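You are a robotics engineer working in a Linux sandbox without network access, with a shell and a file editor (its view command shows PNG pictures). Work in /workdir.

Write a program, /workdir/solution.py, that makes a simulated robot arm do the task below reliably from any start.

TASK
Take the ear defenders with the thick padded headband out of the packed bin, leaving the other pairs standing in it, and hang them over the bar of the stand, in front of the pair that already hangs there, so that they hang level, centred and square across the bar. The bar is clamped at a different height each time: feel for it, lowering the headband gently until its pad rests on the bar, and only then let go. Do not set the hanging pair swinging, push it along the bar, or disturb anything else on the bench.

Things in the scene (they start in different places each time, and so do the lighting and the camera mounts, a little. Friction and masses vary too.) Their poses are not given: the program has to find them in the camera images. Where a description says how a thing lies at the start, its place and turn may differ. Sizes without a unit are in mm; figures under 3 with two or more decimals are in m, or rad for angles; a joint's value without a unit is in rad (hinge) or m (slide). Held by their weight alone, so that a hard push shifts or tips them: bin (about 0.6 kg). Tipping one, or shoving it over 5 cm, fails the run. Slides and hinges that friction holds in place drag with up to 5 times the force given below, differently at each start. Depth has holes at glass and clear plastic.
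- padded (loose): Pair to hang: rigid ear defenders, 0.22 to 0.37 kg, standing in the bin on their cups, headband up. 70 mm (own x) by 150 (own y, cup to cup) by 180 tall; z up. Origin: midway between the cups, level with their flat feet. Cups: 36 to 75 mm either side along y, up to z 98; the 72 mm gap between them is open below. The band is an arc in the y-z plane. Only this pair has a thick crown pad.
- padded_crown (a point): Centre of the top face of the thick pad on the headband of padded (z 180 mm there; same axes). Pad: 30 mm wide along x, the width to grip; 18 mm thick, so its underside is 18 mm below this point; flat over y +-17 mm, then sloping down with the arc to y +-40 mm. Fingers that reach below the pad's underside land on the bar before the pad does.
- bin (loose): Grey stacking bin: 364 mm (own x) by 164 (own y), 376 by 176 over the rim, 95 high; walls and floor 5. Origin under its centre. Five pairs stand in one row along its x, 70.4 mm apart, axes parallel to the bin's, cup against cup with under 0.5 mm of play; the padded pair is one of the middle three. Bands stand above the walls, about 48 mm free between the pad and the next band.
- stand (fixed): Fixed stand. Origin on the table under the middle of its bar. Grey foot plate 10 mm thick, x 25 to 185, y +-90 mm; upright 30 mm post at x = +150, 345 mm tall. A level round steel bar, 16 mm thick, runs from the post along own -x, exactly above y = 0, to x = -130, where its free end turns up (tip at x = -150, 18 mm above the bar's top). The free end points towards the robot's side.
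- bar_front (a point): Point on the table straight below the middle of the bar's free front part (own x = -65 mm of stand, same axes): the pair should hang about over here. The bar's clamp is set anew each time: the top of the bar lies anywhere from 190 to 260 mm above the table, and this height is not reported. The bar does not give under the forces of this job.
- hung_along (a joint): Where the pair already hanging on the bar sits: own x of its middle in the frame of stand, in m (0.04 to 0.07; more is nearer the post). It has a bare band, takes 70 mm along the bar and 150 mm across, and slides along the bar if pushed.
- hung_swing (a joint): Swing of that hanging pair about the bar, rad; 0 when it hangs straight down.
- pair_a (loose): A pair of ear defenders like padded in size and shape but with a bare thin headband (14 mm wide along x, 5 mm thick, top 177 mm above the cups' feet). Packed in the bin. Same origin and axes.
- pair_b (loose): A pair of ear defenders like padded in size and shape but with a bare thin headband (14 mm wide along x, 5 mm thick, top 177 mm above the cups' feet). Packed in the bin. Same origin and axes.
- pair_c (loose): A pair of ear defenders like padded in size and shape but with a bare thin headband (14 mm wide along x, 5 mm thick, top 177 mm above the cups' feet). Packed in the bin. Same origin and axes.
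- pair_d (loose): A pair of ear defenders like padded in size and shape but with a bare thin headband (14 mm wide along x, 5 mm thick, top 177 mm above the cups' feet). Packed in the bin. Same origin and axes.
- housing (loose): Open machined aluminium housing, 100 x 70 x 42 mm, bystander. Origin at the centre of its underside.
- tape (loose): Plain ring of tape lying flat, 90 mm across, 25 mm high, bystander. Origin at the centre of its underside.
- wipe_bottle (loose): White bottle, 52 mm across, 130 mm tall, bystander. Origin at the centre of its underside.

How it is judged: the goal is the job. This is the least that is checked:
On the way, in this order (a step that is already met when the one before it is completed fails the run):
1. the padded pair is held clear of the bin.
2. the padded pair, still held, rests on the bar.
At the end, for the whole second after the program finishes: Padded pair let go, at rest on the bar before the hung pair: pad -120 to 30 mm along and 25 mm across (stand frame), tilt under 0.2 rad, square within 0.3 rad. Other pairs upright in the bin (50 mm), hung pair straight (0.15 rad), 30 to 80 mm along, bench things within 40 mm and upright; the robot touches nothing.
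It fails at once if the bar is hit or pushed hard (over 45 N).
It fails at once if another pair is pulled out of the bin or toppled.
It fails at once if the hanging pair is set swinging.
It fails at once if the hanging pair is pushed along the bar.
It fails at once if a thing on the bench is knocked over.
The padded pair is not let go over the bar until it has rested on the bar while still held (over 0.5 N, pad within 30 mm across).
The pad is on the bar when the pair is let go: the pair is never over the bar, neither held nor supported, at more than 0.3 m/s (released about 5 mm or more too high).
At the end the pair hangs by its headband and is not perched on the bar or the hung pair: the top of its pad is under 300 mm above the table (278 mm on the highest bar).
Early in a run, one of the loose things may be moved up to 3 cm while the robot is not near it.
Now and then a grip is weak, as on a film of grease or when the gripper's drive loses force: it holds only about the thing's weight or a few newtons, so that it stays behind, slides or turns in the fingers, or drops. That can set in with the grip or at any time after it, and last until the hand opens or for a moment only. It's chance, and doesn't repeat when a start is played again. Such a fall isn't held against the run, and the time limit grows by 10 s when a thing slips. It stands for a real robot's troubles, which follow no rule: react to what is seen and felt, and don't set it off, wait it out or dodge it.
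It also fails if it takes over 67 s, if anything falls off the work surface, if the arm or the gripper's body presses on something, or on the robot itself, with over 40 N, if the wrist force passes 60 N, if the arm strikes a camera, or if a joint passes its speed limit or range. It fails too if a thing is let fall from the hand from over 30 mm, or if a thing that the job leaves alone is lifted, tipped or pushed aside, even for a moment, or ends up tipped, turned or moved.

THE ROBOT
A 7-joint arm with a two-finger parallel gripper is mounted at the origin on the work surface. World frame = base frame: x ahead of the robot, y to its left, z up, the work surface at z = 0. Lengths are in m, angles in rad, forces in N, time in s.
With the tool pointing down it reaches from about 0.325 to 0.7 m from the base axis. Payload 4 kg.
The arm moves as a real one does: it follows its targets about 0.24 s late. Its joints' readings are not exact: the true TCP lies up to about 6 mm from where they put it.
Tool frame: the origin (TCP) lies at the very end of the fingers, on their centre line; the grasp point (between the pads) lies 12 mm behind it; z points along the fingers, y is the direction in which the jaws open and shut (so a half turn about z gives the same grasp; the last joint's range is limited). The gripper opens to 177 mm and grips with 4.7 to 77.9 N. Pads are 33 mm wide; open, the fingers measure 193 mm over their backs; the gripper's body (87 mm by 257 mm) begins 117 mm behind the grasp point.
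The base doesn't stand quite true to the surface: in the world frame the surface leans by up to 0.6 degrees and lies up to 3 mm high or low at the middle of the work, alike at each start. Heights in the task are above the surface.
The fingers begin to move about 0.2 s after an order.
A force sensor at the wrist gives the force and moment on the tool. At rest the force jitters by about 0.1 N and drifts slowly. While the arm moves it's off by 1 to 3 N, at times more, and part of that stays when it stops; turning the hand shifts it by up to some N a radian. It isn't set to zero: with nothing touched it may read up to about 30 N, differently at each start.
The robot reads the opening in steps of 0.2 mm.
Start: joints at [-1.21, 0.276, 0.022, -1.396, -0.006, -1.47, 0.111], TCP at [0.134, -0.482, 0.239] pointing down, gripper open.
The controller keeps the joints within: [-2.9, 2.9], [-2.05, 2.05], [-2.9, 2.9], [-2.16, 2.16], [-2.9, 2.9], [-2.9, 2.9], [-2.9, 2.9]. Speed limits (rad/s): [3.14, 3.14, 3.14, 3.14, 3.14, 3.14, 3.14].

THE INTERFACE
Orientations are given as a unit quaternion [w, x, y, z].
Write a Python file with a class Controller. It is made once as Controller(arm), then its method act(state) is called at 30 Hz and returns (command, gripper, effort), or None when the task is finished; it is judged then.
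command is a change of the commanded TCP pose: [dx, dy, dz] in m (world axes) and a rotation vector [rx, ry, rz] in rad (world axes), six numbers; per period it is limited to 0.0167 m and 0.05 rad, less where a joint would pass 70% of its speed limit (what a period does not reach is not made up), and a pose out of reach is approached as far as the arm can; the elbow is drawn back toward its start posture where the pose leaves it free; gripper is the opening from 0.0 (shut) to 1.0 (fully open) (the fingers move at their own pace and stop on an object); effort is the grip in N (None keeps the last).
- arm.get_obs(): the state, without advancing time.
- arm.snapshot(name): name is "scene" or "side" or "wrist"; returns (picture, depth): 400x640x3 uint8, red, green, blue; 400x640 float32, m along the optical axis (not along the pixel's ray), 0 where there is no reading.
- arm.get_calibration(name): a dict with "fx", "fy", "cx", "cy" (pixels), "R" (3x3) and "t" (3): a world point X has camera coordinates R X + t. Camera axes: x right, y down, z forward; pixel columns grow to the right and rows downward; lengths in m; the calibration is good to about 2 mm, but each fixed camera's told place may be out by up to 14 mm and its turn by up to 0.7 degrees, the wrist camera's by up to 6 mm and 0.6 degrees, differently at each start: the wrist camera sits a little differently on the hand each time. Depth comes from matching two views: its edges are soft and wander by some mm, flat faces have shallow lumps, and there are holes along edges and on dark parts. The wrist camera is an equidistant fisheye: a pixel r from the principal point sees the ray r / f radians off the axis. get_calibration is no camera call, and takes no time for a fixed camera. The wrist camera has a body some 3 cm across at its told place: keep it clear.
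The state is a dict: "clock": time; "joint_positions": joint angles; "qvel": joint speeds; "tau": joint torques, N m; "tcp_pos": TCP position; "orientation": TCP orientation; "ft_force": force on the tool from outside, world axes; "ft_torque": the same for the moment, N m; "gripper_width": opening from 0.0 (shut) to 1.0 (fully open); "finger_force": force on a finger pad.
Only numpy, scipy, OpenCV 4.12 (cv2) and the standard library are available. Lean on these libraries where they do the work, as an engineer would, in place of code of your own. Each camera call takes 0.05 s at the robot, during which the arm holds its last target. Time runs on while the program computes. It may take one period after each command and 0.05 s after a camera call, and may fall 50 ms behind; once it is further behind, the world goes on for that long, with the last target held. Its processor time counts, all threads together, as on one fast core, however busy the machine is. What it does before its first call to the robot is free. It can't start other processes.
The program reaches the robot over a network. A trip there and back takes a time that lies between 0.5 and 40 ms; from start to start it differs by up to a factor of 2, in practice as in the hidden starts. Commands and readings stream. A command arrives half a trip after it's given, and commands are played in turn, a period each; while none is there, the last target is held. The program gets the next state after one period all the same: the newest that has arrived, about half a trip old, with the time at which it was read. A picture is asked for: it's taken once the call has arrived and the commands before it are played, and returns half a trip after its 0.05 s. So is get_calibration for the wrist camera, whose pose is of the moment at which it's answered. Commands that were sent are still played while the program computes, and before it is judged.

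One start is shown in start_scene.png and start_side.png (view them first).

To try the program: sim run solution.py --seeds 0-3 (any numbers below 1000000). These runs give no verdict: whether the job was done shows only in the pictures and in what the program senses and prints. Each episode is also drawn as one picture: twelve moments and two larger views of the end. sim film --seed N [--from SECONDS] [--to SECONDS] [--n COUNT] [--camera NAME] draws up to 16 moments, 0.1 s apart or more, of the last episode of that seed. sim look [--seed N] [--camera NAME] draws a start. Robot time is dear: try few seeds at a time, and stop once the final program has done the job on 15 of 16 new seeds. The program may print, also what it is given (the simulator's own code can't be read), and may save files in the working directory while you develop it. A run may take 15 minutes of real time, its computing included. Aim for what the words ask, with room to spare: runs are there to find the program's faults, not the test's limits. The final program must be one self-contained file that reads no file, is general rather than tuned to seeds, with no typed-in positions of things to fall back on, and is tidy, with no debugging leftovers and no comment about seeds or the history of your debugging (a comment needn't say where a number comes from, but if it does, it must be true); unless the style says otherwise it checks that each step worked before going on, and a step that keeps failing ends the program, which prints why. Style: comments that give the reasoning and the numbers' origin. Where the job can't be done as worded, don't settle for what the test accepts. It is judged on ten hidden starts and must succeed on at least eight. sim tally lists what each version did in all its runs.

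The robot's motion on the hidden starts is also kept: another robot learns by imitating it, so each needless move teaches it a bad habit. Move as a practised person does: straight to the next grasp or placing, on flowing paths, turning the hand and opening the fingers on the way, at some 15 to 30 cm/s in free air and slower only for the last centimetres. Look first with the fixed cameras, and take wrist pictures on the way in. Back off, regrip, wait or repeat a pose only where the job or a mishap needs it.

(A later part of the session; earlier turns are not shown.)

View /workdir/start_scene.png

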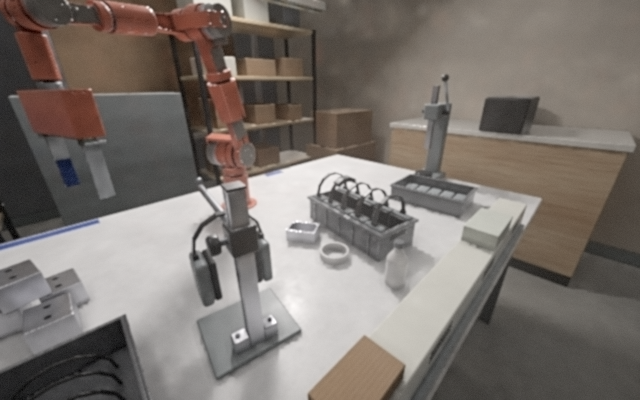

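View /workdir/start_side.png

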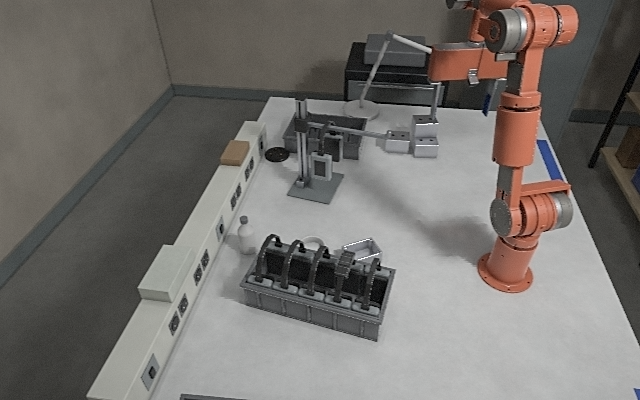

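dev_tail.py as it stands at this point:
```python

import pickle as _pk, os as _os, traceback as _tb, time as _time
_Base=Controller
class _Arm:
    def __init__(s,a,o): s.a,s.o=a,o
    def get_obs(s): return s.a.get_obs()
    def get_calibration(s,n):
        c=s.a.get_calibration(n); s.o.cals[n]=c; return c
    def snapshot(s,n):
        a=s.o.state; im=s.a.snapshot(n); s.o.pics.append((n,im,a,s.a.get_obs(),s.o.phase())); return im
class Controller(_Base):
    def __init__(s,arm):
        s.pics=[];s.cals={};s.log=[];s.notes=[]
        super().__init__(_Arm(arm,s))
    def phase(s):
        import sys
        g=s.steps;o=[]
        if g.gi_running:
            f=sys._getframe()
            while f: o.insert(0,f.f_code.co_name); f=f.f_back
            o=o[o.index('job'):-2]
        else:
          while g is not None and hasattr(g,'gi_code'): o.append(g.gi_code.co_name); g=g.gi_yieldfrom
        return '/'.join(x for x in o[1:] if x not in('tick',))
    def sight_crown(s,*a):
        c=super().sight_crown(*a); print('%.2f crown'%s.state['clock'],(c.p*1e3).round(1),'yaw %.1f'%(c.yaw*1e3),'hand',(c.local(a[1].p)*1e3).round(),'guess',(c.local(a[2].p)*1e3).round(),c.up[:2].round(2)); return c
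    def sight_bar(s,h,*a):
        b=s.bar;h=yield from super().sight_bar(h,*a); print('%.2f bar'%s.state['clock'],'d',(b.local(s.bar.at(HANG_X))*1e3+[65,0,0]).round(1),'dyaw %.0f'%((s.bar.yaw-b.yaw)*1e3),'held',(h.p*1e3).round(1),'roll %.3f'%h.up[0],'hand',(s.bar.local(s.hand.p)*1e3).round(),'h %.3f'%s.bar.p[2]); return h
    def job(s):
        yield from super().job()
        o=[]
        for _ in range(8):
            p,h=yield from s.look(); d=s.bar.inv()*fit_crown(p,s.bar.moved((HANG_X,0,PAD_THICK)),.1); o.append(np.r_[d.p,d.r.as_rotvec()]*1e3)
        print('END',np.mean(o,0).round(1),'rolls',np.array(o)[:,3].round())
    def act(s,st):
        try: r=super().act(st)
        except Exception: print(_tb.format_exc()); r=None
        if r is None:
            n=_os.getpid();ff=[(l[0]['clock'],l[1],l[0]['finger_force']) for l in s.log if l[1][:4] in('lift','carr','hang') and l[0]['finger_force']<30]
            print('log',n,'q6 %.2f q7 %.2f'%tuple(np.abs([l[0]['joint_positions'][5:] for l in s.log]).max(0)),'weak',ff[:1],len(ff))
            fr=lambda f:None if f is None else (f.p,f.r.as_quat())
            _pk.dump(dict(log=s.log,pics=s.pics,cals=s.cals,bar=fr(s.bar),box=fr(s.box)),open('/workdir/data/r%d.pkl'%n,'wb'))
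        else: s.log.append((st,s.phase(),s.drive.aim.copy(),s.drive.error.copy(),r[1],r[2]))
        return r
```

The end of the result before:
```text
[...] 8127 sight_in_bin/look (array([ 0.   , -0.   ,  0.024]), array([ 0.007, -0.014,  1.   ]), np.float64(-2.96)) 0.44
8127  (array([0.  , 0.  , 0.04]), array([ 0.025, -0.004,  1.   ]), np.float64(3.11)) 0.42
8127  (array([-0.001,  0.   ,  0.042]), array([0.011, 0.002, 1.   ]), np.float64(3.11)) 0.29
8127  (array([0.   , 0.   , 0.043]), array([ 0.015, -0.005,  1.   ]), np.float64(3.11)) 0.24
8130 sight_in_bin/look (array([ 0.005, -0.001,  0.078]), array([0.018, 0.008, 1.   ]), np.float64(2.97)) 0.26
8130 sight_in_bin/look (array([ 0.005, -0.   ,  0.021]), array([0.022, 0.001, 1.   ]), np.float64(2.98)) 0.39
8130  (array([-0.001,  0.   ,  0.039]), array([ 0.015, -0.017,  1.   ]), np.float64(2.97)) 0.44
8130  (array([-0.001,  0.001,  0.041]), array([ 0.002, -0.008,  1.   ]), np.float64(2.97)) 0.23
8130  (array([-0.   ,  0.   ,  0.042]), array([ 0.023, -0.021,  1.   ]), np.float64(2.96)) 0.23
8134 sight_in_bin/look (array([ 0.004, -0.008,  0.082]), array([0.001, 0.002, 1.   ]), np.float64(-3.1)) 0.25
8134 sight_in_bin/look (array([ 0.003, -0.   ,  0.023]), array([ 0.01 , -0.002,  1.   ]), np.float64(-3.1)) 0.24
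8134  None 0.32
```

```bash
cd /workdir; cat solution.py dev_tail.py > dev.py; sim run dev.py --seeds 3-10 | grep -v drawn
```

```text
seed 3: ran (16.69 s, 0.62 s of it while the program computed)
  peaks (forces smoothed over 0.04 s; joint_speed as a share of its limit): {'wrist_N': 5.23, 'joint_speed': 0.22}
  printed:
    2.71 crown [ 520.4 -312.9  181.1] yaw 29.4 hand [-14.   5.  96.] guess [ 2. -1. -1.] [ 0.01 -0.  ]
    3.67 crown [ 520.5 -312.5  181.7] yaw 29.4 hand [-1.  2. 22.] guess [-0. -0. -1.] [ 0.01 -0.  ]
    9.22 bar d [11.9 -4.2  3.4] dyaw 1 held [ -0.3   0.  -14.3] roll -0.001 hand [-214.  -22.   43.] h 0.215
    11.02 bar d [ 0.4 -0.1  0.6] dyaw -0 held [  0.1   0.  -14.2] roll 0.003 hand [-66.  -1.  24.] h 0.216
    the pair hangs on the bar
    END [-64.5  -0.5  18.   -5.3  -6.5  14.6] rolls [ -3.  -7.  -0.  -5.  -8.  -1. -15.  -2.]
    log 12249 q6 1.73 q7 2.34 weak [] 0
seed 4: ran (17.51 s, 0.38 s of it while the program computed)
  peaks (forces smoothed over 0.04 s; joint_speed as a share of its limit): {'wrist_N': 4.17, 'joint_speed': 0.26}
  printed:
    4.17 crown [556.9 187.  184.4] yaw -171.1 hand [-14. -12.  93.] guess [3. 4. 0.] [0.01 0.  ]
    5.08 crown [557.2 187.7 184.7] yaw -175.1 hand [-2.  0. 23.] guess [-0. -1. -0.] [0.01 0.  ]
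    10.39 bar d [ 5.1  3.7 -2.6] dyaw -27 held [ -0.4   0.  -15.2] roll 0.009 hand [-208.   18.   50.] h 0.223
    12.10 bar d [ 2.4 -0.2  0.7] dyaw 3 held [ -0.6   0.  -15.1] roll 0.007 hand [-67.  -1.  23.] h 0.223
    the pair hangs on the bar
    END [-64.6  -0.7  18.3  12.1  -4.4   5.8] rolls [13.  7.  5.  6. 21. 23. 15.  8.]
    log 12250 q6 1.72 q7 2.27 weak [] 0
seed 5: ran (16.26 s, 0.42 s of it while the program computed)
  peaks (forces smoothed over 0.04 s; joint_speed as a share of its limit): {'wrist_N': 4.07, 'joint_speed': 0.26}
  printed:
    2.62 crown [ 446.8 -222.   181.2] yaw -84.9 hand [ -6. -13.  96.] guess [ 5.  3. -1.] [ 0.02 -0.  ]
    3.59 crown [ 448.2 -222.   182. ] yaw -91.6 hand [-1. -1. 23.] guess [-1. -0. -1.] [ 0.02 -0.  ]
    8.89 bar d [10.  -2.8  0.9] dyaw 21 held [  0.    0.  -14.3] roll 0.001 hand [-211.  -18.   45.] h 0.236
    10.67 bar d [ 0.  -0.   1.4] dyaw -1 held [  0.2   0.  -14.2] roll 0.001 hand [-66.  -1.  23.] h 0.238
    the pair hangs on the bar
    END [-65.2   0.2  17.6 -14.5  -7.   -5.4] rolls [-20. -14. -15.  -9. -16. -18.  -8. -15.]
    log 12251 q6 1.75 q7 2.59 weak [] 0
seed 6: ran (20.18 s, 0.63 s of it while the program computed)
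  peaks (forces smoothed over 0.04 s; joint_speed as a share of its limit): {'wrist_N': 5.37, 'joint_speed': 0.27}
  printed:
    4.34 crown [501.  280.2 186.1] yaw -52.2 hand [-9. -7. 91.] guess [ 2.  3. -0.] [0.01 0.  ]
    5.25 crown [500.8 280.3 185.4] yaw -51.7 hand [-1.  2. 23.] guess [ 0. -0.  1.] [0.01 0.  ]
    10.43 bar d [ 8.6 -3.4 -0.4] dyaw -2 held [ -1.1   0.  -15.8] roll 0.004 hand [-213.   28.   47.] h 0.229
    12.13 bar d [1.3 0.4 0.7] dyaw 1 held [ -1.3   0.  -15.7] roll 0.004 hand [-67.  -1.  22.] h 0.229
    14.57 bar d [ 1.3  0.1 -0.1] dyaw -1 held [ -0.9   0.  -15.7] roll 0.007 hand [-66.  -2.  20.] h 0.229
    the pair hangs on the bar
    END [-64.7  -0.5  18.4  10.1   5.4  -1. ] rolls [11.  6.  9.  7.  8. 15. 15. 10.]
    log 12254 q6 1.70 q7 2.38 weak [] 0
seed 7: ran (15.93 s, 0.47 s of it while the program computed)
  peaks (forces smoothed over 0.04 s; joint_speed as a share of its limit): {'wrist_N': 4.79, 'joint_speed': 0.27}
  printed:
    2.61 crown [ 437.3 -245.9  182.5] yaw -109.0 hand [-8. -5. 94.] guess [ 3. -1. -0.] [ 0.02 -0.  ]
    3.54 crown [ 438.  -246.3  182.8] yaw -112.0 hand [-1.  1. 24.] guess [-1.  0. -0.] [ 0.02 -0.  ]
    8.57 bar d [ 5.1 -9.2  1.1] dyaw 19 held [ -0.4   0.  -14.2] roll 0.000 hand [-209.  -13.   47.] h 0.223
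    10.28 bar d [ 1.6 -0.7  1.3] dyaw 1 held [ -0.2   0.  -14.1] roll 0.000 hand [-68.  -2.  22.] h 0.224
    the pair hangs on the bar
    END [-65.2  -0.2  18.   -4.1  -4.4   7.1] rolls [-4. -1. -4. -9. -6. -6.  3. -7.]
    log 14578 q6 1.63 q7 2.09 weak [] 0
seed 8: ran (19.75 s, 0.45 s of it while the program computed)
  peaks (forces smoothed over 0.04 s; joint_speed as a share of its limit): {'wrist_N': 4.71, 'joint_speed': 0.25}
  printed:
    3.99 crown [467.4 191.4 185.9] yaw 112.0 hand [ -5. -16.  90.] guess [3. 0. 0.] [0.02 0.  ]
    4.87 crown [467.5 191.2 185.9] yaw 116.2 hand [ 1. -1. 22.] guess [-0.  0. -0.] [0.02 0.  ]
    10.11 bar d [-0.  13.4 -2.1] dyaw -54 held [ -0.9   0.  -15.1] roll -0.001 hand [-202.    3.   49.] h 0.201
    11.79 bar d [ 2.6 -0.3  1.2] dyaw 1 held [ -0.8   0.  -15. ] roll 0.002 hand [-68.  -1.  22.] h 0.202
    14.23 bar d [0.1 0.2 0.1] dyaw 1 held [ -0.9   0.  -15. ] roll -0.001 hand [-65.  -1.  21.] h 0.203
    the pair hangs on the bar
    END [-65.8  -0.1  18.4  10.3  -0.1   1.8] rolls [11.  4. 10.  9. 16.  8. 16.  8.]
    log 14634 q6 1.65 q7 2.06 weak [] 0
seed 9: ran (15.43 s, 0.22 s of it while the program computed)
  peaks (forces smoothed over 0.04 s; joint_speed as a share of its limit): {'wrist_N': 4.73, 'joint_speed': 0.21}
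  printed:
    2.34 crown [ 433.1 -296.1  182.6] yaw 109.7 hand [-15.   3.  94.] guess [ 7.  5. -0.] [ 0.02 -0.  ]
    3.27 crown [ 434.3 -295.9  182.9] yaw 109.9 hand [-2.  2. 23.] guess [-1. -0. -0.] [ 0.02 -0.  ]
    8.18 bar d [ 12.1 -10.4   3.2] dyaw -13 held [  0.2   0.  -14.2] roll 0.002 hand [-213.  -16.   44.] h 0.214
    9.94 bar d [ 2.  -0.4  1.4] dyaw 3 held [  0.9   0.  -14.1] roll 0.011 hand [-68.  -0.  22.] h 0.215
    the pair hangs on the bar
    END [-65.   -0.3  18.   -2.1  -8.3  -3. ] rolls [-3. -6. -6. -1. -1. -3.  4.  1.]
    log 14723 q6 1.64 q7 1.83 weak [] 0
seed 10: ran (20.79 s, 0.34 s of it while the program computed)
  peaks (forces smoothed over 0.04 s; joint_speed as a share of its limit): {'wrist_N': 5.19, 'joint_speed': 0.33}
  printed:
    4.34 crown [627.9 228.  184.3] yaw -146.5 hand [-10.   6.  94.] guess [-2.  1. -0.] [0.01 0.  ]
    5.34 crown [627.4 228.2 184.4] yaw -141.6 hand [-1.  5. 22.] guess [ 1. -0. -0.] [0.01 0.  ]
    11.11 bar d [ 2.1 -5.1  0. ] dyaw -43 held [ -1.1   0.  -16.1] roll -0.000 hand [-207.   25.   47.] h 0.198
    12.83 bar d [ 0.1 -0.5  0.3] dyaw 4 held [ -0.8   0.  -16.1] roll 0.005 hand [-65.  -1.  22.] h 0.198
    15.33 bar d [ 0.7  0.1 -0. ] dyaw -0 held [ -1.1   0.  -16. ] roll -0.001 hand [-65.  -1.  19.] h 0.198
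    the pair hangs on the bar
    END [-64.2  -0.4  18.3  13.5   8.4   5.3] rolls [11. 10. 10. 14. 20. 11. 20. 11.]
    log 15202 q6 1.89 q7 2.28 weak [] 0
8 run
```

```bash
cd /workdir; cat > an11.py <<'E'
import pickle,sys,numpy as np
np.set_printoptions(precision=1,suppress=True,linewidth=250)
for n in sys.argv[1:]:
    L=pickle.load(open('data/r%s.pkl'%n,'rb'))['log']
    i=next(i for i in range(1,len(L)) if L[i][1]=='hang/wait' and L[i-1][1]=='hang/follow/wait')
    F=np.array([l[0]['ft_force'][2] for l in L]);z=np.array([l[0]['tcp_pos'][2] for l in L])*1e3
    print(n,'F',F[i-30:i-4:3]-np.mean(F[i-14:i-4]),F[i-4:i+28]-np.mean(F[i-14:i-4]));print('   z',z[i-30:i-4:3]-z[i],z[i-4:i+28]-z[i],'aim %.1f'%(L[i][2][2]*1e3-z[i]))
    j=max(i for i,l in enumerate(L) if l[1].startswith('grasp'))
    print('   grasp: hand-aim',np.array([(L[k][0]['tcp_pos']-L[j][2][:3])*1e3 for k in(j-8,j-3,j+2,j+6)]).ravel(),'maxF',np.abs([l[0]['ft_force']-L[j-8][0]['ft_force'] for l in L[j:j+40]]).max(0))
E
python3 an11.py 12249 12250 12251 12254 14578 14634 14723 15202
```

```text
Traceback (most recent call last):
  File "/workdir/an11.py", line 5, in <module>
    i=next(i for i in range(1,len(L)) if L[i][1]=='hang/wait' and L[i-1][1]=='hang/follow/wait')
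StopIteration
```

```bash
cd /workdir; sed -i "s#L\[i\]\[1\]=='hang/wait' and L\[i-1\]\[1\]=='hang/follow/wait'#L[i][1].endswith('hang/wait') and L[i-1][1].endswith('hang/follow/wait')#; s#l\[1\].startswith('grasp')#'grasp' in l[1]#" an11.py; sed -i "s#l\[1\]\[:4\] in('lift','carr','hang')#any(k in l[1] for k in('lift','carr','hang'))#" dev_tail.py; python3 an11.py 12249 12250 12251 12254 14578 14634 14723 15202
```

```text
12249 F [-0.3 -0.  -0.  -0.1 -0.1 -0.1  0.1 -0.   0.1] [0.1 0.3 0.1 1.4 2.  3.  3.8 4.6 4.8 5.3 5.7 6.2 7.  7.6 8.3 8.1 8.  7.8 7.7 7.6 7.3 6.8 6.5 6.3 6.  3.8 2.3 2.5 2.6 2.7 2.7 2.7]
   z [7.6 5.5 4.  3.1 2.5 2.  1.6 1.2 0.7] [ 0.5  0.3  0.1  0.   0.  -0.  -0.  -0.  -0.  -0.  -0.1 -0.1 -0.1 -0.1 -0.1 -0.1 -0.1 -0.1 -0.1 -0.1 -0.1 -0.1 -0.1 -0.1 -0.  -0.1 -0.4 -0.5 -0.5 -0.5 -0.4 -0.2] aim 0.6
   grasp: hand-aim [-0.1 -0.   0.4 -0.1 -0.  -0.1 -0.3  0.  -0.3 -0.4  0.  -0.3] maxF [1.1 1.  3.8]
12250 F [-0.3  0.2 -0.1 -0.3  0.1 -0.1 -0.   0.1 -0. ] [ 0.1  0.2  0.2  1.5  2.3  4.7  5.8  7.3  7.3  6.4  5.4  4.5  4.   3.5  2.8  2.2  1.4  0.9  0.4  0.1  0.1 -0.2  0.   0.1  0.   0.1  3.2  3.   2.9  2.9  2.8  2.8]
   z [13.8 10.9  8.3  6.1  4.3  3.2  2.4  1.7  1. ] [ 0.6  0.4  0.2  0.   0.  -0.  -0.1 -0.1 -0.1 -0.1 -0.1 -0.  -0.  -0.  -0.  -0.   0.   0.   0.   0.1  0.1  0.2  0.4  0.5  0.7  0.8  1.1  1.4  1.6  1.6  1.7  1.7] aim 1.1
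   grasp: hand-aim [-0.9  3.1 -0.  -1.   0.5 -0.9 -0.9 -0.8 -1.2 -0.6 -1.3 -1.2] maxF [1.3 1.5 4.1]
12251 F [-0.2 -0.3 -0.3 -0.1 -0.1  0.   0.1 -0.  -0.1] [0.  0.1 1.1 1.3 2.1 2.7 3.4 3.7 4.2 4.6 5.3 5.8 6.5 7.1 7.3 7.1 6.9 6.5 6.4 6.2 6.  5.8 5.6 5.6 5.4 3.9 3.1 2.9 3.  3.1 3.1 3.1]
   z [6.6 4.8 3.7 2.9 2.4 1.9 1.4 1.  0.6] [ 0.3  0.1  0.   0.   0.  -0.  -0.  -0.  -0.  -0.1 -0.1 -0.1 -0.1 -0.1 -0.1 -0.1 -0.1 -0.1 -0.1 -0.1 -0.1 -0.1 -0.1 -0.1 -0.1 -0.1 -0.3 -0.5 -0.5 -0.4 -0.3 -0.2] aim 0.5
   grasp: hand-aim [-0.2  0.   0.6 -0.3  0.1 -0.   0.2  0.  -0.3  0.   0.  -0.4] maxF [1.9 0.9 5.5]
12254 F [ 0.6  0.5  0.7  0.2 -0.  -0.1  0.2 -0.2 -0. ] [-0.1  0.2  0.1  1.4  2.6  3.6  3.3  2.7  1.6  0.6 -0.   0.1  0.1  0.2  0.3  0.1  0.   0.3  0.3  0.3  0.3  0.3  0.   0.  -0.1  0.2  0.1  0.2  0.3 -0.1 -0.4 -0.4]
   z [14.6 11.5  8.8  6.4  4.7  3.5  2.6  1.8  1.1] [ 0.7  0.4  0.2  0.   0.  -0.  -0.  -0.   0.   0.1  0.1  0.2  0.3  0.5  0.6  0.8  0.9  1.1  1.2  1.3  1.4  1.5  1.6  1.6  1.7  1.8  1.8  1.9  2.   2.2  2.9  4.1] aim 1.2
   grasp: hand-aim [-0.2 -0.1  0.3 -0.9 -0.6 -0.9 -0.9 -0.8 -1.2 -0.8 -0.6 -1.2] maxF [1.2 1.5 4.4]
14578 F [ 0.3  0.1 -0.  -0.2  0.1  0.  -0.1  0.  -0. ] [0.1 0.1 1.2 1.5 2.2 2.7 3.6 4.1 4.5 5.1 5.6 6.2 6.8 7.6 8.1 7.8 7.5 7.  6.8 6.5 6.3 6.  6.  5.6 5.5 3.9 2.9 2.8 2.8 3.1 3.1 3.2]
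   z [6.9 5.  3.6 2.8 2.3 1.8 1.4 1.  0.6] [ 0.3  0.1  0.   0.   0.  -0.  -0.  -0.  -0.  -0.  -0.  -0.1 -0.1 -0.1 -0.1 -0.1 -0.1 -0.1 -0.1 -0.1 -0.1 -0.  -0.  -0.  -0.  -0.1 -0.3 -0.5 -0.5 -0.4 -0.3 -0.2] aim 0.5
   grasp: hand-aim [-0.2  0.   0.7 -0.2  0.   0.1  0.2  0.  -0.2  0.2  0.  -0.3] maxF [1.1 0.7 5.5]
14634 F [-0.1 -0.6 -0.2  0.2  0.1  0.  -0.1  0.  -0. ] [-0.1 -0.2  0.4  1.5  3.3  4.2  5.9  6.3  5.6  4.9  4.2  3.5  2.8  2.4  1.8  1.3  0.7  0.2 -0.2 -0.4 -0.3 -0.2 -0.1  0.1 -0.  -0.3 -0.3 -0.1 -0.1 -0.7 -0.7 -0.7]
   z [13.5 10.6  8.   5.8  4.2  3.1  2.3  1.6  0.9] [ 0.5  0.3  0.1  0.   0.  -0.  -0.1 -0.1 -0.1 -0.  -0.  -0.   0.   0.   0.   0.   0.1  0.1  0.1  0.1  0.2  0.4  0.5  0.7  0.9  1.   1.2  1.4  1.5  1.8  2.6  3.8] aim 1.0
   grasp: hand-aim [-0.3  0.1  0.3 -1.1 -0.4 -1.  -0.8 -0.4 -1.1 -0.7 -0.3 -1.1] maxF [1.8 0.9 3.8]
14723 F [-0.2 -0.5 -0.1 -0.2 -0.   0.1 -0.1  0.1 -0.1] [0.2 0.1 0.1 1.6 2.5 3.5 4.2 5.  5.6 6.  6.6 7.2 7.9 8.7 8.3 7.9 7.6 7.2 7.  6.8 6.5 6.3 6.  5.6 5.4 4.1 3.2 3.4 3.4 3.3 3.4 3.5]
   z [6.7 4.9 3.6 2.9 2.3 1.9 1.5 1.1 0.7] [ 0.4  0.2  0.1  0.   0.  -0.  -0.  -0.  -0.  -0.1 -0.1 -0.1 -0.1 -0.1 -0.1 -0.1 -0.1 -0.1 -0.1 -0.1 -0.1 -0.1 -0.  -0.  -0.  -0.1 -0.3 -0.4 -0.4 -0.3 -0.2 -0.1] aim 0.5
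   grasp: hand-aim [-0.1 -0.   0.6 -0.2  0.   0.  -0.1  0.1 -0.3 -0.2  0.1 -0.3] maxF [0.6 1.5 4.7]
15202 F [-0.2  0.1 -0.3 -0.5 -0.1  0.1 -0.1 -0.   0. ] [ 0.1  0.   0.   1.7  3.2  3.2  3.3  2.5  1.4  0.5 -0.   0.  -0.1 -0.1 -0.2 -0.2 -0.2 -0.2 -0.1 -0.3 -0.4 -0.3 -0.3 -0.2 -0.4 -0.6 -0.5 -0.5 -1.  -1.3 -1.2 -1.1]
   z [12.8 10.   7.5  5.4  3.9  2.8  2.   1.4  0.8] [ 0.4  0.3  0.1  0.   0.  -0.  -0.   0.   0.   0.1  0.1  0.2  0.3  0.4  0.5  0.7  0.8  0.9  1.   1.1  1.2  1.2  1.3  1.3  1.4  1.4  1.5  1.6  1.7  2.1  3.   4.4] aim 0.9
   grasp: hand-aim [-0.3 -0.1 -0.3 -1.  -0.4 -1.9 -0.5 -0.4 -2.2 -0.5  0.1 -2.1] maxF [1.2 0.8 3.4]
```

```bash
cd /workdir; cat > an12.py <<'E'
import pickle,sys,numpy as np
np.set_printoptions(precision=1,suppress=True,linewidth=250)
L=pickle.load(open('data/r%s.pkl'%sys.argv[1],'rb'))['log']
for l in L[::3]:
    st=l[0]
    if float(sys.argv[2])<st['clock']<float(sys.argv[3]): print('%.2f %-20s'%(st['clock'],l[1][-20:]),st['tcp_pos']*1e3,l[2][:3]*1e3,l[3]*1e3,st['qvel']*1e3,st['ft_force'][2].round(1))
E
python3 an12.py 15202 5 7.4; python3 an12.py 15202 12.4 14.8;echo;  python3 an12.py 14723 9.5 12
```

```text
5.08 job/grasp/wait       [628.2 239.2 218.5] [628.  228.  192.1] [-1.5 -1.6  1.4 -7.   3.  -3.8] [ -12.3  -46.4 -120.6 -225.9  100.   200.4  -46.7] 5.4
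5.17 job/grasp/wait       [627.7 236.9 213. ] [627.9 228.  187.6] [-1.7 -1.3  1.4 -6.8  3.3 -3.2] [ -14.7  -36.3 -119.9 -214.6   88.9  191.6  -43.1] 5.4
5.28 job/grasp/wait       [627.5 234.1 207.4] [627.8 228.  180.1] [-1.8 -1.   1.5 -6.6  3.4 -2.7] [  -8.   -25.2 -125.1 -189.4   80.7  175.1  -40.1] 5.2
5.44 job/grasp/wait       [627.6 229.8 198.5] [627.5 228.1 175.6] [-1.9 -0.9  1.7 -6.4  3.4 -2.4] [  -0.2   -8.2  -87.1 -136.1   54.2  139.3  -21.3] 5.2
5.54 job/grasp/wait       [627.8 228.6 193.8] [627.3 228.1 171.1] [-1.9 -0.9  1.9 -6.2  3.5 -2.3] [   0.9    2.   -63.4 -124.9   50.   137.5  -20.8] 5.3
5.64 job/grasp/wait       [627.8 228.2 189.1] [627.3 228.1 170.9] [-1.9 -0.9  2.  -5.8  3.5 -2.2] [  23.2    1.   -92.3 -116.5   47.5  130.1  -19.7] 5.9
5.74 job/grasp/wait       [627.9 227.4 184.8] [627.3 228.1 170.9] [-1.9 -1.   2.2 -5.6  3.4 -2.3] [  33.6    1.1  -92.  -107.5   44.6  126.5  -24.9] 5.2
5.84 job/grasp/wait       [627.7 227.5 180.9] [627.3 228.1 170.9] [-1.9 -1.1  2.4 -5.5  3.1 -2.5] [ 38.7   1.3 -83.4 -95.6  44.  110.8 -24.9] 5.0
5.94 job/grasp/wait       [627.5 227.7 177.8] [627.3 228.1 170.9] [-1.9 -1.2  2.7 -5.4  2.7 -2.5] [ 34.4  -0.9 -76.3 -63.6  39.4  83.7 -26.3] 5.5
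6.04 job/grasp/wait       [627.4 227.9 175.9] [627.3 228.1 170.9] [-1.9 -1.2  3.3 -5.2  2.  -2.5] [ 33.4   6.6 -66.5 -27.6  35.8  49.4 -23.8] 5.7
6.14 job/grasp/wait       [627.3 228.  173.9] [627.3 228.1 170.9] [-1.9 -1.2  3.8 -5.2  1.4 -2.5] [ 28.3  23.2 -60.5 -10.1  35.1  29.9 -18.5] 5.1
6.24 job/grasp            [627.2 228.1 172. ] [627.3 228.1 170.9] [-1.9 -1.2  3.8 -5.2  1.3 -2.5] [ 26.3  24.3 -54.2   0.3  30.6  12.7 -19.5] 5.3
6.34 job/grasp            [627.  228.  170.6] [627.3 228.1 170.9] [-2.  -1.2  3.6 -5.5  1.7 -2.5] [ 26.8  17.9 -52.5  -2.3  28.1   7.7 -18.6] 5.4
6.44 job/grasp            [626.6 227.8 169.5] [627.3 228.1 170.9] [-2.2 -1.3  3.2 -5.8  2.4 -2.4] [ 25.8  13.7 -50.8  -0.6  29.8   3.5 -16.6] 5.6
6.54 job/grasp/wait       [626.2 227.7 168.8] [627.3 228.1 170.9] [-2.3 -1.4  2.8 -6.1  3.  -2.3] [ 23.8   6.  -43.5  -0.6  27.9   1.5 -18.8] 5.8
6.64 job/lift/follow/wait [626.8 227.7 168.6] [627.3 228.1 172.2] [-2.3 -1.4  2.8 -6.1  3.  -2.3] [ 20.6   7.7 -48.1  20.1  37.3 -14.1 -17.3] 5.2
6.74 job/lift/follow/wait [626.8 227.9 168.6] [627.4 228.1 176.2] [-2.3 -1.4  2.8 -6.1  3.  -2.3] [ 25.3   5.8 -42.   15.8  28.4  -7.5 -15.3] 3.2
6.84 job/lift/follow/wait [626.9 228.3 168.9] [627.4 228.2 180.2] [-2.3 -1.4  2.8 -6.1  3.  -2.3] [ 22.5   5.1 -41.2  23.6  23.8  -1.7 -13. ] 2.7
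6.94 job/lift/follow/wait [627.2 228.4 169.8] [627.4 228.2 186.9] [-2.3 -1.4  2.8 -6.1  3.  -2.3] [ 21.5   1.5 -36.3  33.4  15.5 -30.9 -15.8] 2.6
7.04 job/lift/follow/wait [627.2 228.2 171.3] [627.5 228.2 198.9] [-2.3 -1.4  2.8 -6.1  3.  -2.3] [ 18.5   3.2 -31.5  58.7  15.1 -52.6 -12.8] 2.4
7.14 job/lift/follow/wait [627.2 228.1 173.9] [627.6 228.3 210.9] [-2.3 -1.4  2.8 -6.1  3.  -2.3] [ 16.6   0.3 -23.7  89.7  16.3 -82.6 -11.3] 2.2
7.24 job/lift/follow/wait [627.2 228.1 177.8] [627.7 228.3 222.9] [-2.3 -1.4  2.8 -6.1  3.  -2.3] [  16.5   -0.6  -13.5  130.5    8.2 -128.3  -13.6] 2.3
7.34 job/lift/follow/wait [627.3 228.2 183.8] [627.8 228.3 234.9] [-2.3 -1.4  2.8 -6.1  3.  -2.3] [  18.4    1.8   -0.2  199.3    1.3 -189.7  -10.5] 2.5
12.47 job/hang/wait        [ 446.7 -232.8  234.3] [ 464.2 -232.   217.1] [-2.  -1.1  2.4 -6.8  1.6 -1.9] [  0.4 134.3  76.4  69.4 -21.6  27.6  94.4] 2.7
12.57 job/hang/wait        [ 452.7 -232.1  229.9] [ 464.2 -232.   214.6] [-2.  -1.   2.4 -6.6  1.9 -1.8] [  0.7 110.4  64.8  38.8 -17.3  83.2  72.5] 2.7
12.67 job/hang/wait        [ 458.3 -231.9  225.9] [ 464.2 -232.   212.1] [-2.1 -0.8  2.3 -6.5  2.1 -1.7] [  0.6  75.9  52.6   3.5 -13.8  97.7  48.7] 2.2
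12.77 job/hang/follow/wait [ 462.5 -231.8  222.7] [ 464.2 -232.1  208.9] [-1.8 -0.8  2.4 -6.6  1.6 -1.4] [-10.8  44.1  40.3  -0.6 -13.7  67.7  30.7] 2.7
12.93 job/hang/follow/wait [ 465.6 -232.8  219.2] [ 464.2 -232.2  206.4] [-1.3 -1.   2.9 -7.2  0.2 -1.4] [-16.6  16.4  21.9 -58.1  -8.1  50.4   8.6] 3.1
13.03 job/hang/follow/wait [ 464.9 -232.7  216. ] [ 464.2 -232.3  204.7] [-1.1 -1.1  3.1 -7.5 -0.4 -1.5] [-15.7  10.2  20.8 -68.5  -5.8  53.4   9.1] 2.5
13.13 job/hang/follow/wait [ 463.9 -232.5  212.9] [ 464.2 -232.3  204.2] [-1.2 -1.2  3.1 -7.5 -0.2 -1.7] [-13.8   5.4  20.3 -70.6  -8.6  50.5   6.8] 2.8
13.23 job/hang/follow/wait [ 463.1 -232.3  210.2] [ 464.2 -232.3  203.7] [-1.5 -1.2  3.  -7.3  0.4 -1.9] [ -5.4   1.1  21.7 -68.3 -15.2  51.4   2.8] 3.1
13.33 job/hang/follow/wait [ 462.6 -232.1  207.8] [ 464.2 -232.3  203.2] [-1.9 -1.2  2.8 -7.   1.3 -2.1] [ -4.8   1.3  19.6 -59.4 -15.8  69.2   4.2] 2.3
13.43 job/hang/follow/wait [ 463.1 -232.2  205.9] [ 464.2 -232.3  202.7] [-2.1 -1.2  2.7 -6.8  1.8 -2.2] [ -7.1   0.4  20.4 -44.7 -14.1  57.9   5.4] 2.4
13.53 job/hang/follow/wait [ 463.5 -232.3  204.6] [ 464.2 -232.3  202.2] [-2.2 -1.2  2.5 -6.7  2.1 -2.4] [-10.5   2.1  19.8 -30.1 -13.4  37.2   6.5] 2.9
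13.63 job/hang/follow/wait [ 463.8 -232.3  203.6] [ 464.2 -232.3  201.7] [-2.2 -1.2  2.4 -6.6  2.3 -2.5] [-16.4   0.5  20.  -18.9 -10.1  25.2   7.1] 3.0
13.73 job/hang/follow/wait [ 464.  -232.4  202.9] [ 464.2 -232.3  201.2] [-2.2 -1.2  2.2 -6.5  2.4 -2.5] [-14.5  -1.5  20.6 -18.   -8.1  18.9   5.7] 2.8
13.83 job/hang/follow/wait [ 464.2 -232.4  202.3] [ 464.2 -232.3  200.7] [-2.2 -1.3  2.  -6.5  2.6 -2.5] [-12.   -2.4  20.6 -15.3  -5.9  14.6   6.6] 3.0
13.93 job/hang/follow/wait [ 464.2 -232.4  201.7] [ 464.2 -232.3  200.2] [-2.2 -1.3  1.8 -6.4  2.8 -2.6] [-11.4   0.6  19.7 -16.8  -8.9  10.4   6.7] 3.0
14.03 job/hang/follow/wait [ 464.2 -232.3  201.2] [ 464.2 -232.3  199.7] [-2.2 -1.3  1.6 -6.3  3.  -2.6] [-12.1   0.2  19.3 -12.5  -8.2  12.8   5.9] 3.0
14.13 job/hang/wait        [ 464.3 -232.4  201.1] [ 464.2 -232.3  202. ] [-2.2 -1.3  1.6 -6.3  3.1 -2.6] [-11.6  -9.2  18.3 -13.9  -6.7   8.7   3.3] 6.1
14.23 job/hang/wait        [ 464.3 -232.4  201.1] [ 464.2 -232.3  202. ] [-2.2 -1.3  1.6 -6.3  3.1 -2.6] [-14.   -3.7  17.4  -4.6  -4.9   1.4   5.6] 4.3
14.33 job/hang/wait        [ 464.4 -232.4  201.3] [ 464.2 -232.3  202. ] [-2.2 -1.3  1.6 -6.3  3.1 -2.6] [-12.4  -7.5  20.4   0.1  -5.2  -1.6   4.2] 2.9
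14.43 job/hang/wait        [ 464.6 -232.4  201.6] [ 464.2 -232.3  202. ] [-2.2 -1.3  1.6 -6.3  3.1 -2.6] [-11.4  -7.4  17.5   1.7  -5.6   0.3   3.1] 2.7
14.53 job/hang/wait        [ 464.7 -232.5  202. ] [ 464.2 -232.3  202. ] [-2.2 -1.3  1.6 -6.3  3.1 -2.6] [-11.7  -5.8  17.3  -0.5  -6.   -0.7   4.2] 2.8
14.63 job/hang/wait        [ 464.8 -232.5  202.3] [ 464.3 -232.3  210. ] [-2.  -1.4  1.6 -6.6  2.2 -2.6] [-9.8 -5.2 16.4  2.8 -5.1 -3.6  7.3] 2.5
14.73 job/hang/wait        [ 464.5 -232.4  202.4] [ 464.3 -232.2  218. ] [-1.9 -1.4  1.8 -6.8  1.8 -2.6] [-10.4  -3.9  15.8  -0.5  -7.5 -11.1   3.8] 2.8

9.51 job/hang/wait        [452.5 119.  253.6] [472.1 122.7 236.1] [-1.9 -0.4  2.5 -6.5  1.1 -0.4] [ 33.8 191.3 -52.2 134.4 -30.1  -1.  -21.9] -7.9
9.61 job/hang/wait        [458.4 119.5 249.5] [472.1 122.7 233.6] [-2.  -0.5  2.4 -6.6  1.3 -0.8] [ 35.1 159.9 -54.3  87.9 -20.9  71.6 -18.9] -7.3
9.71 job/hang/wait        [464.5 120.6 245.4] [472.  122.7 231.1] [-2.1 -0.6  2.3 -6.7  1.5 -1.1] [ 39.6 125.2 -56.   52.2 -13.1  77.3 -15.2] -7.5
9.81 job/hang/wait        [468.1 121.3 241.6] [472.  122.7 228.6] [-2.1 -0.8  2.3 -6.7  1.5 -1.4] [ 46.4  78.  -60.6   7.3  -0.5  70.7 -15.9] -7.6
9.97 job/hang/follow/wait [472.  122.  237.5] [473.  122.9 226.3] [-2.  -0.9  2.4 -6.6  1.2 -1.7] [ 45.4  35.3 -55.9   2.5  -1.6  71.5 -11.6] -8.2
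10.07 job/hang/follow/wait [473.6 122.4 235.8] [473.9 123.2 224.1] [-1.5 -0.9  2.9 -6.5 -0.  -2. ] [ 34.6  18.1 -45.8 -43.9   0.9  59.9  -9.9] -7.4
10.18 job/hang/follow/wait [473.2 122.  232.9] [473.9 123.2 223.6] [-1.2 -1.   3.2 -6.6 -0.8 -2.1] [ 39.8  22.1 -45.  -51.6  -2.1  53.2  -6. ] -7.5
10.28 job/hang/follow/wait [472.8 122.  230.1] [473.9 123.2 223.1] [-1.2 -1.2  3.2 -7.  -0.9 -2.2] [ 51.4  22.4 -47.7 -43.4   0.7  46.9   0.6] -7.6
10.38 job/hang/follow/wait [472.6 122.4 227.6] [473.8 123.2 222.6] [-1.2 -1.3  3.1 -7.3 -0.7 -2.2] [ 56.7  26.9 -46.5 -29.5  -2.1  40.3   1.3] -8.0
10.47 job/hang/follow/wait [472.5 123.  225.5] [473.8 123.2 222.1] [-1.4 -1.3  2.9 -7.1 -0.3 -2.2] [ 53.5  24.8 -45.3 -19.2  -0.1  32.2  -0.5] -8.0
10.57 job/hang/follow/wait [472.6 123.4 224.1] [473.8 123.2 221.6] [-1.6 -1.2  2.7 -6.7  0.2 -2.3] [ 47.9  18.1 -47.2  -9.3  -3.4  23.   -1.1] -7.9
10.68 job/hang/follow/wait [472.8 123.5 223.2] [473.8 123.2 221.1] [-1.8 -1.1  2.6 -6.4  0.7 -2.4] [ 44.2  11.8 -47.1  -4.2  -0.1  15.7  -7.9] -8.0
10.78 job/hang/follow/wait [473.1 123.4 222.6] [473.8 123.2 220.6] [-1.9 -1.   2.5 -6.2  1.  -2.5] [ 39.8   9.3 -46.4  -3.7  -0.6  14.9  -7.9] -7.6
10.88 job/hang/follow/wait [473.3 123.2 222.2] [473.8 123.2 220.1] [-2.  -1.   2.4 -6.2  1.2 -2.6] [ 37.1   9.5 -44.3  -2.6  -0.9  11.4  -6.9] -7.5
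10.97 job/hang/follow/wait [473.6 122.9 221.8] [473.8 123.2 219.6] [-2.  -1.1  2.4 -6.4  1.2 -2.6] [ 30.8   8.9 -45.6   0.4  -1.   15.9  -8.9] -7.4
11.07 job/hang/follow/wait [473.8 122.6 221.4] [473.8 123.2 219.1] [-2.  -1.3  2.3 -6.7  1.2 -2.6] [ 34.    7.2 -44.1   0.9   0.2  14.6  -6.4] -7.7
11.18 job/hang/follow/wait [474.  122.4 221. ] [473.8 123.2 218.6] [-2.  -1.4  2.3 -7.2  1.1 -2.5] [ 29.9   7.5 -38.9  -3.4  -0.2  11.   -9.8] -7.4
11.28 job/hang/follow/wait [474.  122.4 220.5] [473.8 123.2 218.1] [-1.9 -1.6  2.3 -7.7  0.9 -2.4] [ 34.1   8.2 -38.1  -2.4  20.8  12.  -10. ] -7.4
11.38 job/hang/follow/wait [473.9 122.8 220.1] [473.8 123.2 217.6] [-1.9 -1.7  2.3 -7.8  0.9 -2.4] [ 27.4   0.8 -40.1  -3.   12.3  12.1  -8.4] -6.0
11.47 job/hang/wait        [473.9 122.8 220.1] [473.9 122.8 220.6] [-1.9 -1.7  2.3 -7.8  0.9 -2.4] [ 26.3   3.4 -39.4   4.9  12.    2.5 -11.3] -3.3
11.57 job/hang/wait        [473.9 122.8 220.1] [473.9 122.8 220.6] [-1.9 -1.7  2.3 -7.8  0.9 -2.4] [ 23.5   1.7 -32.3  -0.8   8.1   5.6  -6.8] -1.6
11.68 job/hang/wait        [473.8 122.8 220. ] [473.9 122.8 220.6] [-1.9 -1.7  2.3 -7.8  0.9 -2.4] [ 23.2   1.3 -30.   -0.4   7.1   3.7  -6.2] 0.3
11.78 job/hang/wait        [473.8 122.8 220. ] [473.9 122.8 220.6] [-1.9 -1.7  2.3 -7.8  0.9 -2.4] [ 21.9   7.4 -29.5  11.6  10.7  -5.4  -8.4] 0.4
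11.88 job/release          [473.8 122.8 220. ] [473.9 122.8 220.6] [-1.9 -1.7  2.3 -7.8  0.9 -2.4] [ 18.5   9.9 -27.9  12.   12.4  -4.9 -10.4] -0.6
11.97 job/release          [473.9 122.8 220.1] [473.9 122.8 220.6] [-1.9 -1.7  2.3 -7.8  0.9 -2.4] [ 20.4   9.8 -26.6   9.8  11.5  -4.   -8.8] -1.3
```

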